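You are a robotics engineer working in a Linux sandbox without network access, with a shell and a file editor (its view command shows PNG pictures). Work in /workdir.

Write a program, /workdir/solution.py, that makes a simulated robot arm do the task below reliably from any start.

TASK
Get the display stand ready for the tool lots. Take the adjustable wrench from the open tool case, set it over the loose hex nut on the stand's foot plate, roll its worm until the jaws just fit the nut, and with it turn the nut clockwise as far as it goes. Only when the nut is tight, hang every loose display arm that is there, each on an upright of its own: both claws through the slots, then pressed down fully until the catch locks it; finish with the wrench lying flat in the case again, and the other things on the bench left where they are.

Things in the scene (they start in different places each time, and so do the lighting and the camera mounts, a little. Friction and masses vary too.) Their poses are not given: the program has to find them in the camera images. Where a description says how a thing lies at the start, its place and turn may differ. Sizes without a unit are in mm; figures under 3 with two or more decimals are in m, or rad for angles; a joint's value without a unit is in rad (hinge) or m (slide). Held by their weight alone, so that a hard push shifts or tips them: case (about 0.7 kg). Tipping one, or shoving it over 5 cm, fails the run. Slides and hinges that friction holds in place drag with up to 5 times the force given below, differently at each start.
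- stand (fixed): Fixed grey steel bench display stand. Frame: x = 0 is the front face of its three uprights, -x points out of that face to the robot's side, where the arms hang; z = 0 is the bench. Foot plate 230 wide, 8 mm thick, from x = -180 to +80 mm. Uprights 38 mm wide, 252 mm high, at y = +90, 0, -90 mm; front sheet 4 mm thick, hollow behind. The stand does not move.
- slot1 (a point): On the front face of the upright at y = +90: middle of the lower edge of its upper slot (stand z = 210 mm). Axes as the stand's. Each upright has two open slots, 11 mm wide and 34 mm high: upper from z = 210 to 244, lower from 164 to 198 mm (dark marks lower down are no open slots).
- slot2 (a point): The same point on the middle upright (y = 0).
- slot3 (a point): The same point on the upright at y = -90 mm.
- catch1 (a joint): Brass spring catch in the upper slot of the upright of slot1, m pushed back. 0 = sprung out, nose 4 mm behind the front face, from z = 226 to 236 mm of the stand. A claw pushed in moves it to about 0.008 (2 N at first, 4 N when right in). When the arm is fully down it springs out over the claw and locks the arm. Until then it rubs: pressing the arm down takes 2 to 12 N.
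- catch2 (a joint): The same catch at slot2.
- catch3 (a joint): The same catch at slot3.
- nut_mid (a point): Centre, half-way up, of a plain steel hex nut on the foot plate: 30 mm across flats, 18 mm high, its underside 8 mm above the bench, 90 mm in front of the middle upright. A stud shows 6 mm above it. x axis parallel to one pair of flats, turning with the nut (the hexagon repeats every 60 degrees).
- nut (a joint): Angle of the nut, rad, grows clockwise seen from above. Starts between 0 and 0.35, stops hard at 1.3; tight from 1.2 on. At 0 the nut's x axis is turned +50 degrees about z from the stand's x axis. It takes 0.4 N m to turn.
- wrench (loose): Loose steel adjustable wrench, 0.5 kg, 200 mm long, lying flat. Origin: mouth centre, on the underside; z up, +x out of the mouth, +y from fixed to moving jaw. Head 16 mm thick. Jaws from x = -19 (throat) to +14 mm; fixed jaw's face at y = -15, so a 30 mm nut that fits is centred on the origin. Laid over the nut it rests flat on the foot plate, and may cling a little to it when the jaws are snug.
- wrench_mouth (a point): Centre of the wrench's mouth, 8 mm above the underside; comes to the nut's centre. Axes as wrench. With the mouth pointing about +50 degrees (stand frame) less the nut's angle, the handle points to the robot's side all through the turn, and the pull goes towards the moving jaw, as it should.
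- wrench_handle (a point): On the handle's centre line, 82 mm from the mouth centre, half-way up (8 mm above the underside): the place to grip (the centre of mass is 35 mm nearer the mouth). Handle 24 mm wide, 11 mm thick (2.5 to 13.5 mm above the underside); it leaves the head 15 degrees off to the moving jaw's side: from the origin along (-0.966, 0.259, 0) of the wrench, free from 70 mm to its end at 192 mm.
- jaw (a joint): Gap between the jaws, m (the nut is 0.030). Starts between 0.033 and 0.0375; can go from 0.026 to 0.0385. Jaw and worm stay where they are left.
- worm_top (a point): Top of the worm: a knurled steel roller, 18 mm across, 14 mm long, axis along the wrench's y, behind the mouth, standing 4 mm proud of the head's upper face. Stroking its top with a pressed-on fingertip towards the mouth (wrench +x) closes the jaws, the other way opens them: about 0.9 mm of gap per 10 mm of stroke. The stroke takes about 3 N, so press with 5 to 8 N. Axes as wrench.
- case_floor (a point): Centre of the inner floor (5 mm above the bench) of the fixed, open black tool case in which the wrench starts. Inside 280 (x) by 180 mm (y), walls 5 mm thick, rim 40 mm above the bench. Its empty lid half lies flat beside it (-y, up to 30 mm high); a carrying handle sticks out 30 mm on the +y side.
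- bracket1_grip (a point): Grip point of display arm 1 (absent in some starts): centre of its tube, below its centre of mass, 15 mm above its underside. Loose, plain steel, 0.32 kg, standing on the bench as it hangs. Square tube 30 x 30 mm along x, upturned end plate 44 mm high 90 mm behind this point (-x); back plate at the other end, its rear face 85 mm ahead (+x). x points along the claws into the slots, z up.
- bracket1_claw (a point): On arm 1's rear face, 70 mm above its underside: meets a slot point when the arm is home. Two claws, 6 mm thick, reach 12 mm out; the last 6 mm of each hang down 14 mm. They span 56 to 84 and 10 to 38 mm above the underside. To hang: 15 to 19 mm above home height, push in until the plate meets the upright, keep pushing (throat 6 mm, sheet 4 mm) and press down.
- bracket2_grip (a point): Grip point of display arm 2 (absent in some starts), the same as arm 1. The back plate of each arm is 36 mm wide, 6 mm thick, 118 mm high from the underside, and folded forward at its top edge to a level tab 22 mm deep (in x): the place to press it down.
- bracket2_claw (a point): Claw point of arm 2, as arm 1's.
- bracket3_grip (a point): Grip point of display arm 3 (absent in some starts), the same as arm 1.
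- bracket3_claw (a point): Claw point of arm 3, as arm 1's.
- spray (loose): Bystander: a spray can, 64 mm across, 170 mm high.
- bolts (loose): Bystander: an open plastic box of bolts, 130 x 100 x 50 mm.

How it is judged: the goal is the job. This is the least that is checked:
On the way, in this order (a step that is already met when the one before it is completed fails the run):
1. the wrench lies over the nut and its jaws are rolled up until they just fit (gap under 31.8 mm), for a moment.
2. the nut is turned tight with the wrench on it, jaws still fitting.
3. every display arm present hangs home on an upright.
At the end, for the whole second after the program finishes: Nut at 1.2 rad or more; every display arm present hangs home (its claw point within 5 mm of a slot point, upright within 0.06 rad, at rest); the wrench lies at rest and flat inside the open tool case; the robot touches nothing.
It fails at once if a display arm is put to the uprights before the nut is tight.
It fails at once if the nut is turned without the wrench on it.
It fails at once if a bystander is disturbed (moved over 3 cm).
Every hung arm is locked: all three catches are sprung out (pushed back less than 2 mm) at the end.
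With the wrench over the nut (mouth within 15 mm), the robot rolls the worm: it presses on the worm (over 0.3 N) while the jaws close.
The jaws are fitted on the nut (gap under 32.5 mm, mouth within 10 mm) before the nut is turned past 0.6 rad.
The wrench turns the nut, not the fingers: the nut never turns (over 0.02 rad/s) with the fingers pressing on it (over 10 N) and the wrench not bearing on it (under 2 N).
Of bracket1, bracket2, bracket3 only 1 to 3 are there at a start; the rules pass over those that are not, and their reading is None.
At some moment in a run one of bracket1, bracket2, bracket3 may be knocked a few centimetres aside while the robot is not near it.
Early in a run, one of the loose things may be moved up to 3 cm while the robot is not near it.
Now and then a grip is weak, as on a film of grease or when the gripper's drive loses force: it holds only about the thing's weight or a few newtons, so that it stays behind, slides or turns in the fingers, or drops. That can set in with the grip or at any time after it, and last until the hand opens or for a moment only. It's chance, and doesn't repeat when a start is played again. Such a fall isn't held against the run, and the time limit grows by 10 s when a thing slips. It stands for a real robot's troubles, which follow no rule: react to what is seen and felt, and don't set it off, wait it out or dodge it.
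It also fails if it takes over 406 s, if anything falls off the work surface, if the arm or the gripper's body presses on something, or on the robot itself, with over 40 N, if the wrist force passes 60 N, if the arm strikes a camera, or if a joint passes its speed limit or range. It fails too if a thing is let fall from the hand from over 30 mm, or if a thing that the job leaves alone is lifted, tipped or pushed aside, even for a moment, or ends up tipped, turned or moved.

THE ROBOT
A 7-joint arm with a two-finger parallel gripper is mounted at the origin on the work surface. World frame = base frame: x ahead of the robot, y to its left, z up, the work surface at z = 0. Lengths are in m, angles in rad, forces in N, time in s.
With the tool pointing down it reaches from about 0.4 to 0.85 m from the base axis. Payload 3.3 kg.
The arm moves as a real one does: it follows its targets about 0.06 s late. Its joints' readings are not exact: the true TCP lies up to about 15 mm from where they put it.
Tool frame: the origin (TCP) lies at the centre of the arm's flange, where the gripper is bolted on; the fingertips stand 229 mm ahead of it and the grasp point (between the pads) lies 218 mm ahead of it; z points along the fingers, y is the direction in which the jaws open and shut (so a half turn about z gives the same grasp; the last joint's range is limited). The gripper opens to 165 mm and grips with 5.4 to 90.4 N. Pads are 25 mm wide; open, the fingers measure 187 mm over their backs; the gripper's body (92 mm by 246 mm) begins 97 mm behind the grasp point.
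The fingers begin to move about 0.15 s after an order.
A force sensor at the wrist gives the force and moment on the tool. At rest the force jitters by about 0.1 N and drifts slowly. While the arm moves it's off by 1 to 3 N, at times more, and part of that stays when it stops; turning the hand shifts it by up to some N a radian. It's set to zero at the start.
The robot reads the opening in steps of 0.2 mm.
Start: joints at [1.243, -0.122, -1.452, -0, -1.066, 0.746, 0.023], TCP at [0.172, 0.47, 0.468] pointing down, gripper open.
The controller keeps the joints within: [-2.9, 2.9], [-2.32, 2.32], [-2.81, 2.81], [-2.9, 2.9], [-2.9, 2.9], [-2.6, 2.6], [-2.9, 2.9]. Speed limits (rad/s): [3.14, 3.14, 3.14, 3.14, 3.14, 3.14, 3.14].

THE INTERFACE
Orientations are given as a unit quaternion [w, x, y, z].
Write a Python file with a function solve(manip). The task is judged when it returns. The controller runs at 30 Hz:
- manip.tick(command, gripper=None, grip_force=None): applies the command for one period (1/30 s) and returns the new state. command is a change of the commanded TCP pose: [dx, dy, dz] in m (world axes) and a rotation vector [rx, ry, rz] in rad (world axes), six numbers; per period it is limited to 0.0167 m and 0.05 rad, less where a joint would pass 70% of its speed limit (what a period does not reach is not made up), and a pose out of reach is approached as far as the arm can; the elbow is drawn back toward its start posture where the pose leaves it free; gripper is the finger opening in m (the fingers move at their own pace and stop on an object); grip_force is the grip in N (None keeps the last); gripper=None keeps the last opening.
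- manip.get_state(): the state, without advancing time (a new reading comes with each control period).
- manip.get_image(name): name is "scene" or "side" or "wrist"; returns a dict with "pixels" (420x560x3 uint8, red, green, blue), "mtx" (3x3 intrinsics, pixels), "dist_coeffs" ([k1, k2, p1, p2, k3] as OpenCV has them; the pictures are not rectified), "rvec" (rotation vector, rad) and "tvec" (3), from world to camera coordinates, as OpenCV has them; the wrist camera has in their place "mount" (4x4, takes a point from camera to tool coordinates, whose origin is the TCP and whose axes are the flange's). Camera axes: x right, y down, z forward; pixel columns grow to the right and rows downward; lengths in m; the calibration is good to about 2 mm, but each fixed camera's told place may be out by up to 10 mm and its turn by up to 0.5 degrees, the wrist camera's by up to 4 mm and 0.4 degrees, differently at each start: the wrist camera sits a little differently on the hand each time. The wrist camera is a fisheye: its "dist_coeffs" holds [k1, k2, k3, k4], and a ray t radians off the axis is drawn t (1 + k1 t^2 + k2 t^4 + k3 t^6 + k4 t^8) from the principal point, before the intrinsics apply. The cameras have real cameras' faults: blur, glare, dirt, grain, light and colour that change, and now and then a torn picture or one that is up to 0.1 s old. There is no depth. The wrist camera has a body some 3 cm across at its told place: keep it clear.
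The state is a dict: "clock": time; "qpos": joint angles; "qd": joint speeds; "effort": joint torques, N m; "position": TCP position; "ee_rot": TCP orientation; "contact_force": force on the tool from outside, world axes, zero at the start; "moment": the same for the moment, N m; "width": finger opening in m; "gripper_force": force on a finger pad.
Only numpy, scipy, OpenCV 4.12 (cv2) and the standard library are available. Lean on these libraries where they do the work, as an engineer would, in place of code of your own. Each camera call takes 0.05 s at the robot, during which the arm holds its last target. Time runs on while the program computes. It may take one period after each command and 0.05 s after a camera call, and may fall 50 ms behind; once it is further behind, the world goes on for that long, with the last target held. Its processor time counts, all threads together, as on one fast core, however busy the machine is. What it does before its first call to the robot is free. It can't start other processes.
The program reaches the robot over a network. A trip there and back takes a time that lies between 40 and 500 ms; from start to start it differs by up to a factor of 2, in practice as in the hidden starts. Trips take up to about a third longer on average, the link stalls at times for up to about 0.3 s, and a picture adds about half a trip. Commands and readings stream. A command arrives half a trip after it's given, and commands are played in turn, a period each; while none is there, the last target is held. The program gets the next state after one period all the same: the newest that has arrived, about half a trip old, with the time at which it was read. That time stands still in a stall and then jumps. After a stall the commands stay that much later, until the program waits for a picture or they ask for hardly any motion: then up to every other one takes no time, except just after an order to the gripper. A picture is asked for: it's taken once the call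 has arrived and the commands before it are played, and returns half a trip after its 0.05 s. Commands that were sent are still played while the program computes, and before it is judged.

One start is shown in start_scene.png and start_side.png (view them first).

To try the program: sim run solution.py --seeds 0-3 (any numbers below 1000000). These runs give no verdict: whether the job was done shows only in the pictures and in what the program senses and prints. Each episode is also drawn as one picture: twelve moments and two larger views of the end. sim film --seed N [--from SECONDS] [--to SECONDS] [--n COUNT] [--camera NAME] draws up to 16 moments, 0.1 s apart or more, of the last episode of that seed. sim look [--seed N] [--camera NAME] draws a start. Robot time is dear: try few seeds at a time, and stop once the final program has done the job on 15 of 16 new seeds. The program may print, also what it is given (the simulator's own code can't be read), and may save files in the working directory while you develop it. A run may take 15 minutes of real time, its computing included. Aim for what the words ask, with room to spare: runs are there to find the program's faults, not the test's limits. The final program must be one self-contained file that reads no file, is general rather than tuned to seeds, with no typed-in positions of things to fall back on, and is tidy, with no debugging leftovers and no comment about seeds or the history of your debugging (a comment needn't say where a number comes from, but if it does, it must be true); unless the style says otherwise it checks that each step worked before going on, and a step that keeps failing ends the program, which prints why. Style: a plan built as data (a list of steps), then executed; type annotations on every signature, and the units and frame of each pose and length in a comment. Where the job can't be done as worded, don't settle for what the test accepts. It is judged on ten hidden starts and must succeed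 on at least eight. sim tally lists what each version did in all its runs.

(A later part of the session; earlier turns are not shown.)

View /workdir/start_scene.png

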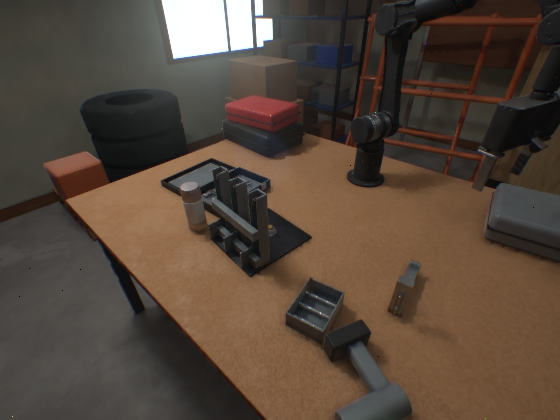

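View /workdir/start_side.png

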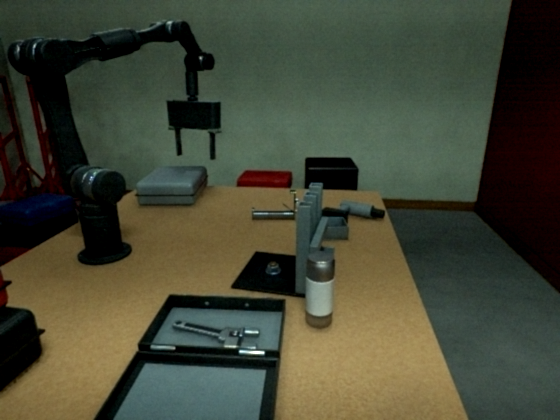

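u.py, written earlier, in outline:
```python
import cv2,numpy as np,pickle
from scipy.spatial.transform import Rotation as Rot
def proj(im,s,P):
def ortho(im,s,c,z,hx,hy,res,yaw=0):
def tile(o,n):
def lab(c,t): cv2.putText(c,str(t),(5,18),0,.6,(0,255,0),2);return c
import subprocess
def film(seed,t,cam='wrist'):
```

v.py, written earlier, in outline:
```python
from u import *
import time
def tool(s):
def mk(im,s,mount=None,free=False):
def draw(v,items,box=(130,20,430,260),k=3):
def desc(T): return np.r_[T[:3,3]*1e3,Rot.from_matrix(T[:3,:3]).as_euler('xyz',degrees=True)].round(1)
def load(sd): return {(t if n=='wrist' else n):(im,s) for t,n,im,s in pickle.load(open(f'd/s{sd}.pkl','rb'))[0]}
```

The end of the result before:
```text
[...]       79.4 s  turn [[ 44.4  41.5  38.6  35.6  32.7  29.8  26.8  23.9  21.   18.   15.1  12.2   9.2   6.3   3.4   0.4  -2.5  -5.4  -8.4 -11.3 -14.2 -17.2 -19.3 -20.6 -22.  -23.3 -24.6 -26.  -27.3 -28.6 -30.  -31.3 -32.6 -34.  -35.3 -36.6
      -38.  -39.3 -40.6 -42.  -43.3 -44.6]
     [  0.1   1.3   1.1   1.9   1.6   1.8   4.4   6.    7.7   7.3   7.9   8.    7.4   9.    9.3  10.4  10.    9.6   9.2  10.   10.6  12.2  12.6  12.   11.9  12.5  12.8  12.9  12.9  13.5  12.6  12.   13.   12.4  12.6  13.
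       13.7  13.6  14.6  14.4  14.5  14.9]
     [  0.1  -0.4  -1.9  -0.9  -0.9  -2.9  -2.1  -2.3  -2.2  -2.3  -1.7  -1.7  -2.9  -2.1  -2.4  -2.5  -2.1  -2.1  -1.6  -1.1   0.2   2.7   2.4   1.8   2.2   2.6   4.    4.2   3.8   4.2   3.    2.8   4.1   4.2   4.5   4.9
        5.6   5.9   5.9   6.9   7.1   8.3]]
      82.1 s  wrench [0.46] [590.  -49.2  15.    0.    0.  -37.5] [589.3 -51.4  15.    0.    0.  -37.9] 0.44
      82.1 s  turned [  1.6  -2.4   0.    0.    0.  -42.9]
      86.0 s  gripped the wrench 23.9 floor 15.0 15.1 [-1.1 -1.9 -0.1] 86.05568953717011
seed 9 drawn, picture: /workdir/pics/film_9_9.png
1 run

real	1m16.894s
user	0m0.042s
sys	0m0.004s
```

```bash
cd /workdir; cat > fl.py <<'E'
import sys
from u import *
sd,cam=sys.argv[1:3];o=[]
for t in sys.argv[3:]:
    f=film(sd,float(t),cam)
    c=f[130:250,220:380] if cam=='wrist' else f[130:370,150:470] if cam=='side' else f[100:340,160:480]
    o.append(lab(cv2.resize(c,(600,450),interpolation=cv2.INTER_CUBIC),t))
cv2.imwrite('m.png',tile(o,3))
E
python3 fl.py 9 wrist 25.2 29.5 32.5 42.3 50.3 66.5 79 81.9 88.8
cat > tr.py <<'E'
import sys
from u import *
ims,log=pickle.load(open(f'd/r{sys.argv[1]}.pkl','rb'));a,b=map(float,sys.argv[2:4]);k=int(sys.argv[4]) if len(sys.argv)>4 else 3
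for c,kw,s in [l for l in log if a<=l[2]['clock']<=b][::k]:
    R=Rot.from_quat(s['ee_rot'],scalar_first=True).as_matrix();tip=s['position']+R[:,2]*.229
    print(f"{s['clock']:.2f}",(c[:3]*3e4).round(0),(tip*1e3).round(1),np.degrees(R[:2,2]).round(1),'F',s['contact_force'].round(1),'M',s['moment'].round(2),round(s['width']*1e3,1),round(s['gripper_force']))
E
python3 tr.py 9 86 89
```

View /workdir/m.png

```text
86.03 [-6.  4.  0.] [534.2  18.   15. ] [-0.3 -0.1] F [-0.9 -1.1 -1.2] M [-0.23  0.01  0.87] 23.9 85
86.13 [-15.  12.   1.] [534.3  18.2  15. ] [-0.3 -0.1] F [-0.4 -1.8 -2.6] M [-0.4   0.03  0.83] 23.9 84
86.24 [-22.  17.   2.] [534.4  18.2  15.1] [-0.2 -0.1] F [-0.5 -1.7 -3.7] M [-0.38  0.07  0.83] 23.9 84
86.33 [-27.  21.   2.] [534.6  18.3  15.4] [-0.2 -0.1] F [-0.5 -2.2 -5.3] M [-0.36  0.15  0.85] 23.9 84
86.44 [-30.  24.   2.] [534.6  18.3  16. ] [-0. -0.] F [ 0.7 -2.8 -9.3] M [-0.42  0.18  0.99] 23.9 84
86.54 [-31.  24.   2.] [534.6  18.4  16.2] [ 0.3 -0.2] F [  4.1  -7.4 -12.2] M [-1.59 -0.47  1.03] 23.9 84
86.61 [-30.  23.   2.] [534.5  18.4  16.5] [ 0.5 -0.3] F [  6.7 -10.1 -15.2] M [-2.32 -0.99  1.06] 23.9 84
86.74 [-26.  20.   2.] [535.3  18.9  17.4] [ 1.  -0.5] F [ 10.  -14.3 -16.6] M [-3.13 -1.72  0.77] 23.8 84
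86.83 [-20.  16.   1.] [535.3  18.9  17.8] [ 1.3 -0.6] F [ 14.6 -18.3 -20.8] M [-4.12 -2.49  0.86] 23.8 84
86.93 [-12.   9.   1.] [535.2  19.   18.2] [ 1.7 -0.8] F [ 18.9 -22.5 -24.1] M [-5.11 -3.34  0.94] 23.9 84
86.96 [-2.  1.  0.] [535.1  19.   18.3] [ 1.8 -0.8] F [ 19.3 -23.3 -23.8] M [-4.86 -3.58  1.16] 23.8 85
87.14 [ 0.  0. 59.] [536.   22.6  21.3] [ 2.4 -0.8] F [ 20.5 -21.  -16.3] M [-4.62 -4.42  0.77] 23.5 85
87.24 [  0.   0. 107.] [535.9  23.1  21.8] [ 2.5 -0.8] F [ 20.8 -22.3 -17.3] M [-4.74 -4.47  0.71] 23.5 85
87.34 [  0.   0. 129.] [535.8  23.3  22. ] [ 2.6 -0.8] F [ 21.7 -23.5 -17.9] M [-5.08 -4.75  0.75] 23.5 85
87.43 [  0.   0. 124.] [535.6  23.4  22.4] [ 2.7 -0.8] F [ 23.  -24.  -18.9] M [-5.09 -4.83  0.76] 23.5 85
87.52 [ 0.  0. 94.] [534.8  23.6  24.5] [ 2.7 -0.8] F [ 23.1 -19.9 -21.9] M [-4.1  -4.81  0.83] 23.5 85
87.64 [ 0.  0. 38.] [532.6  25.1  35.7] [ 2.4 -0.7] F [ 20.9 -15.9 -22.3] M [-3.39 -4.45  0.95] 23.5 85
87.74 [ -1. -12.   0.] [531.5  25.5  47.9] [ 2.3 -0.7] F [ 20.7 -17.5 -23.9] M [-3.34 -4.39  0.92] 23.5 85
87.82 [ -3. -34.   0.] [531.4  25.5  56.8] [ 2.3 -0.7] F [ 21.  -17.3 -26.1] M [-3.62 -4.53  0.85] 23.5 85
87.89 [ -4. -55.   0.] [531.4  25.4  64.3] [ 2.2 -0.7] F [ 21.9 -19.  -27.9] M [-3.92 -4.68  0.77] 23.5 85
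88.04 [ -5. -75.   0.] [531.2  25.3  70.9] [ 2.2 -0.7] F [ 21.6 -20.2 -29.3] M [-4.04 -4.86  0.71] 23.5 85
88.11 [ -7. -93.   0.] [531.1  25.3  70.9] [ 2.2 -0.7] F [ 20.9 -18.3 -28.4] M [-3.54 -4.8   0.7 ] 23.5 85
88.23 [  -8. -110.    0.] [530.5  24.2  71.5] [ 2.2 -0.5] F [ 18.9 -11.2 -25.6] M [-1.92 -4.39  0.73] 23.5 85
88.34 [  -9. -125.    0.] [529.5  22.7  72.6] [ 2.1 -0.1] F [ 16.4  -3.  -19.4] M [-0.06 -3.78  0.83] 23.5 85
88.39 [ -10. -139.    0.] [529.   21.9  73.1] [2.1 0.1] F [ 16.2  -0.5 -18. ] M [ 0.71 -3.55  0.77] 23.5 85
88.54 [ -11. -152.    0.] [526.5  18.   75.1] [1.9 0.8] F [10.7 15.5 -8.1] M [ 4.42 -2.45  1.28] 23.5 85
88.62 [ -12. -162.    0.] [524.9  14.9  76.2] [1.8 1.2] F [ 6.9 26.1 -2.5] M [ 7.06 -1.93  1.8 ] 23.6 86
88.74 [ -13. -172.    0.] [522.2   8.2  77.8] [1.6 1.8] F [ 2.3 36.5  7.9] M [10.   -1.15  2.55] 23.9 88
88.83 [ -13. -180.    0.] [520.    2.5  79. ] [1.4 2.4] F [ 1.9 49.8 14.4] M [13.38 -1.25  3.2 ] 24.3 91
```

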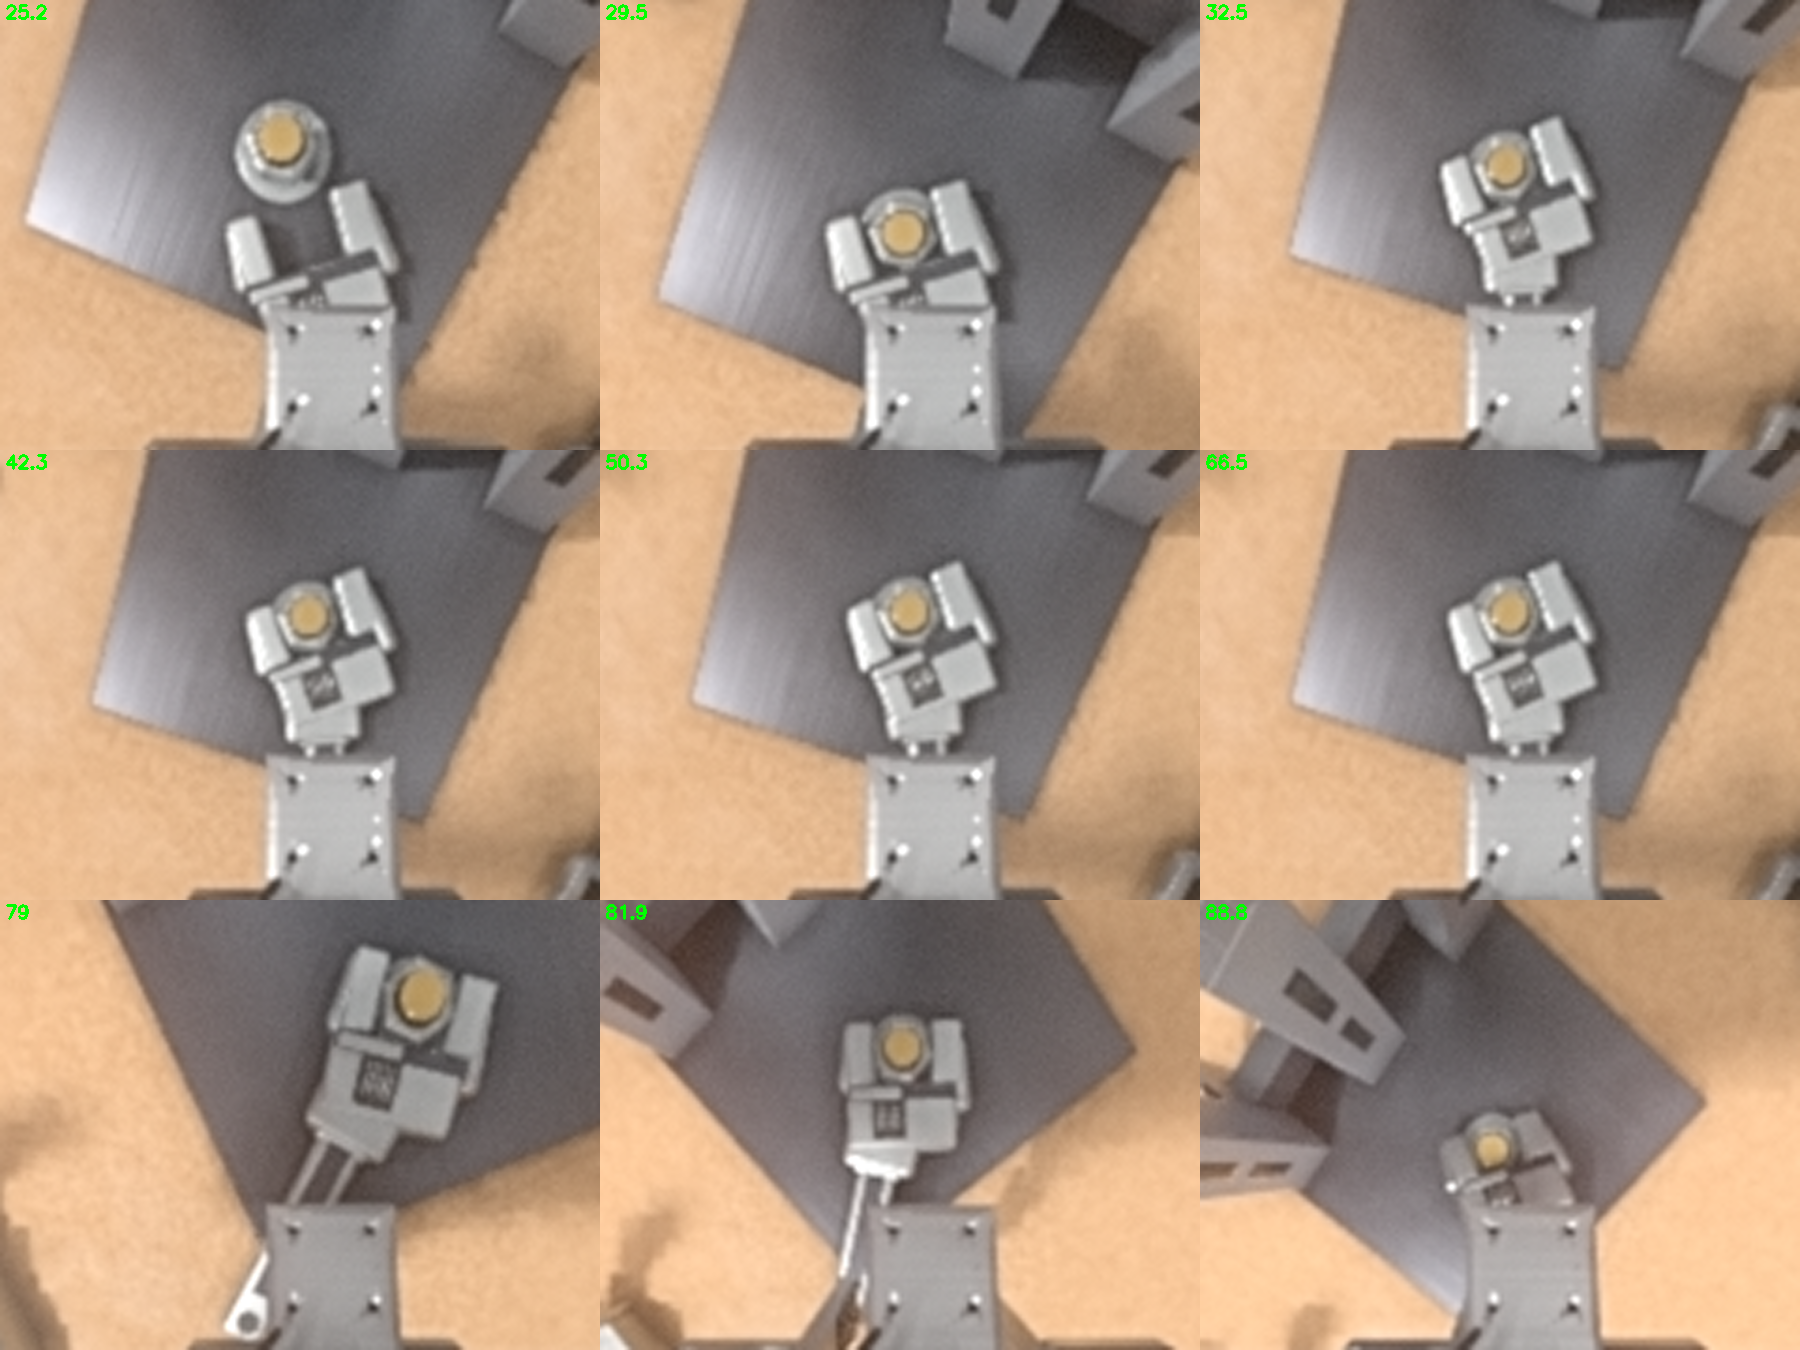

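```bash
cd /workdir; cat > fo.py <<'E'
import sys
from v import *
sd=sys.argv[1];ims,log=pickle.load(open(f'd/r{sd}.pkl','rb'))
c=np.array(list(map(float,sys.argv[2:4])))*MM;z=float(sys.argv[4])*MM;yaw=float(sys.argv[5])*DEG
mk2=lambda im:View(im['pixels'].astype('f')/255,im['mtx'],im['dist_coeffs'],im['mount'],np.ones((420,560),'f'))
M=calibrate_mount([mk2(i[1]) for i in ims[:3]]);o=[]
for t in map(float,sys.argv[6:]):
    s=min((l[2] for l in log),key=lambda s:abs(s['clock']-t))
    a=filmortho(film(sd,t),M,s,c,z,.045,.045,.0002,yaw,106.4)
    for k in range(25,450,50): a[k,::6]=(0,0,255);a[::6,k]=(0,0,255)
    o.append(lab(a,t))
cv2.imwrite('m.png',tile(o,4))
E
python3 fo.py 9 587.4 -49 33 4.9 29.5 32.5 42.3 50.3 66.5 69.5 71 73 74.5 76.5 79 81.9
```

View /workdir/m.png

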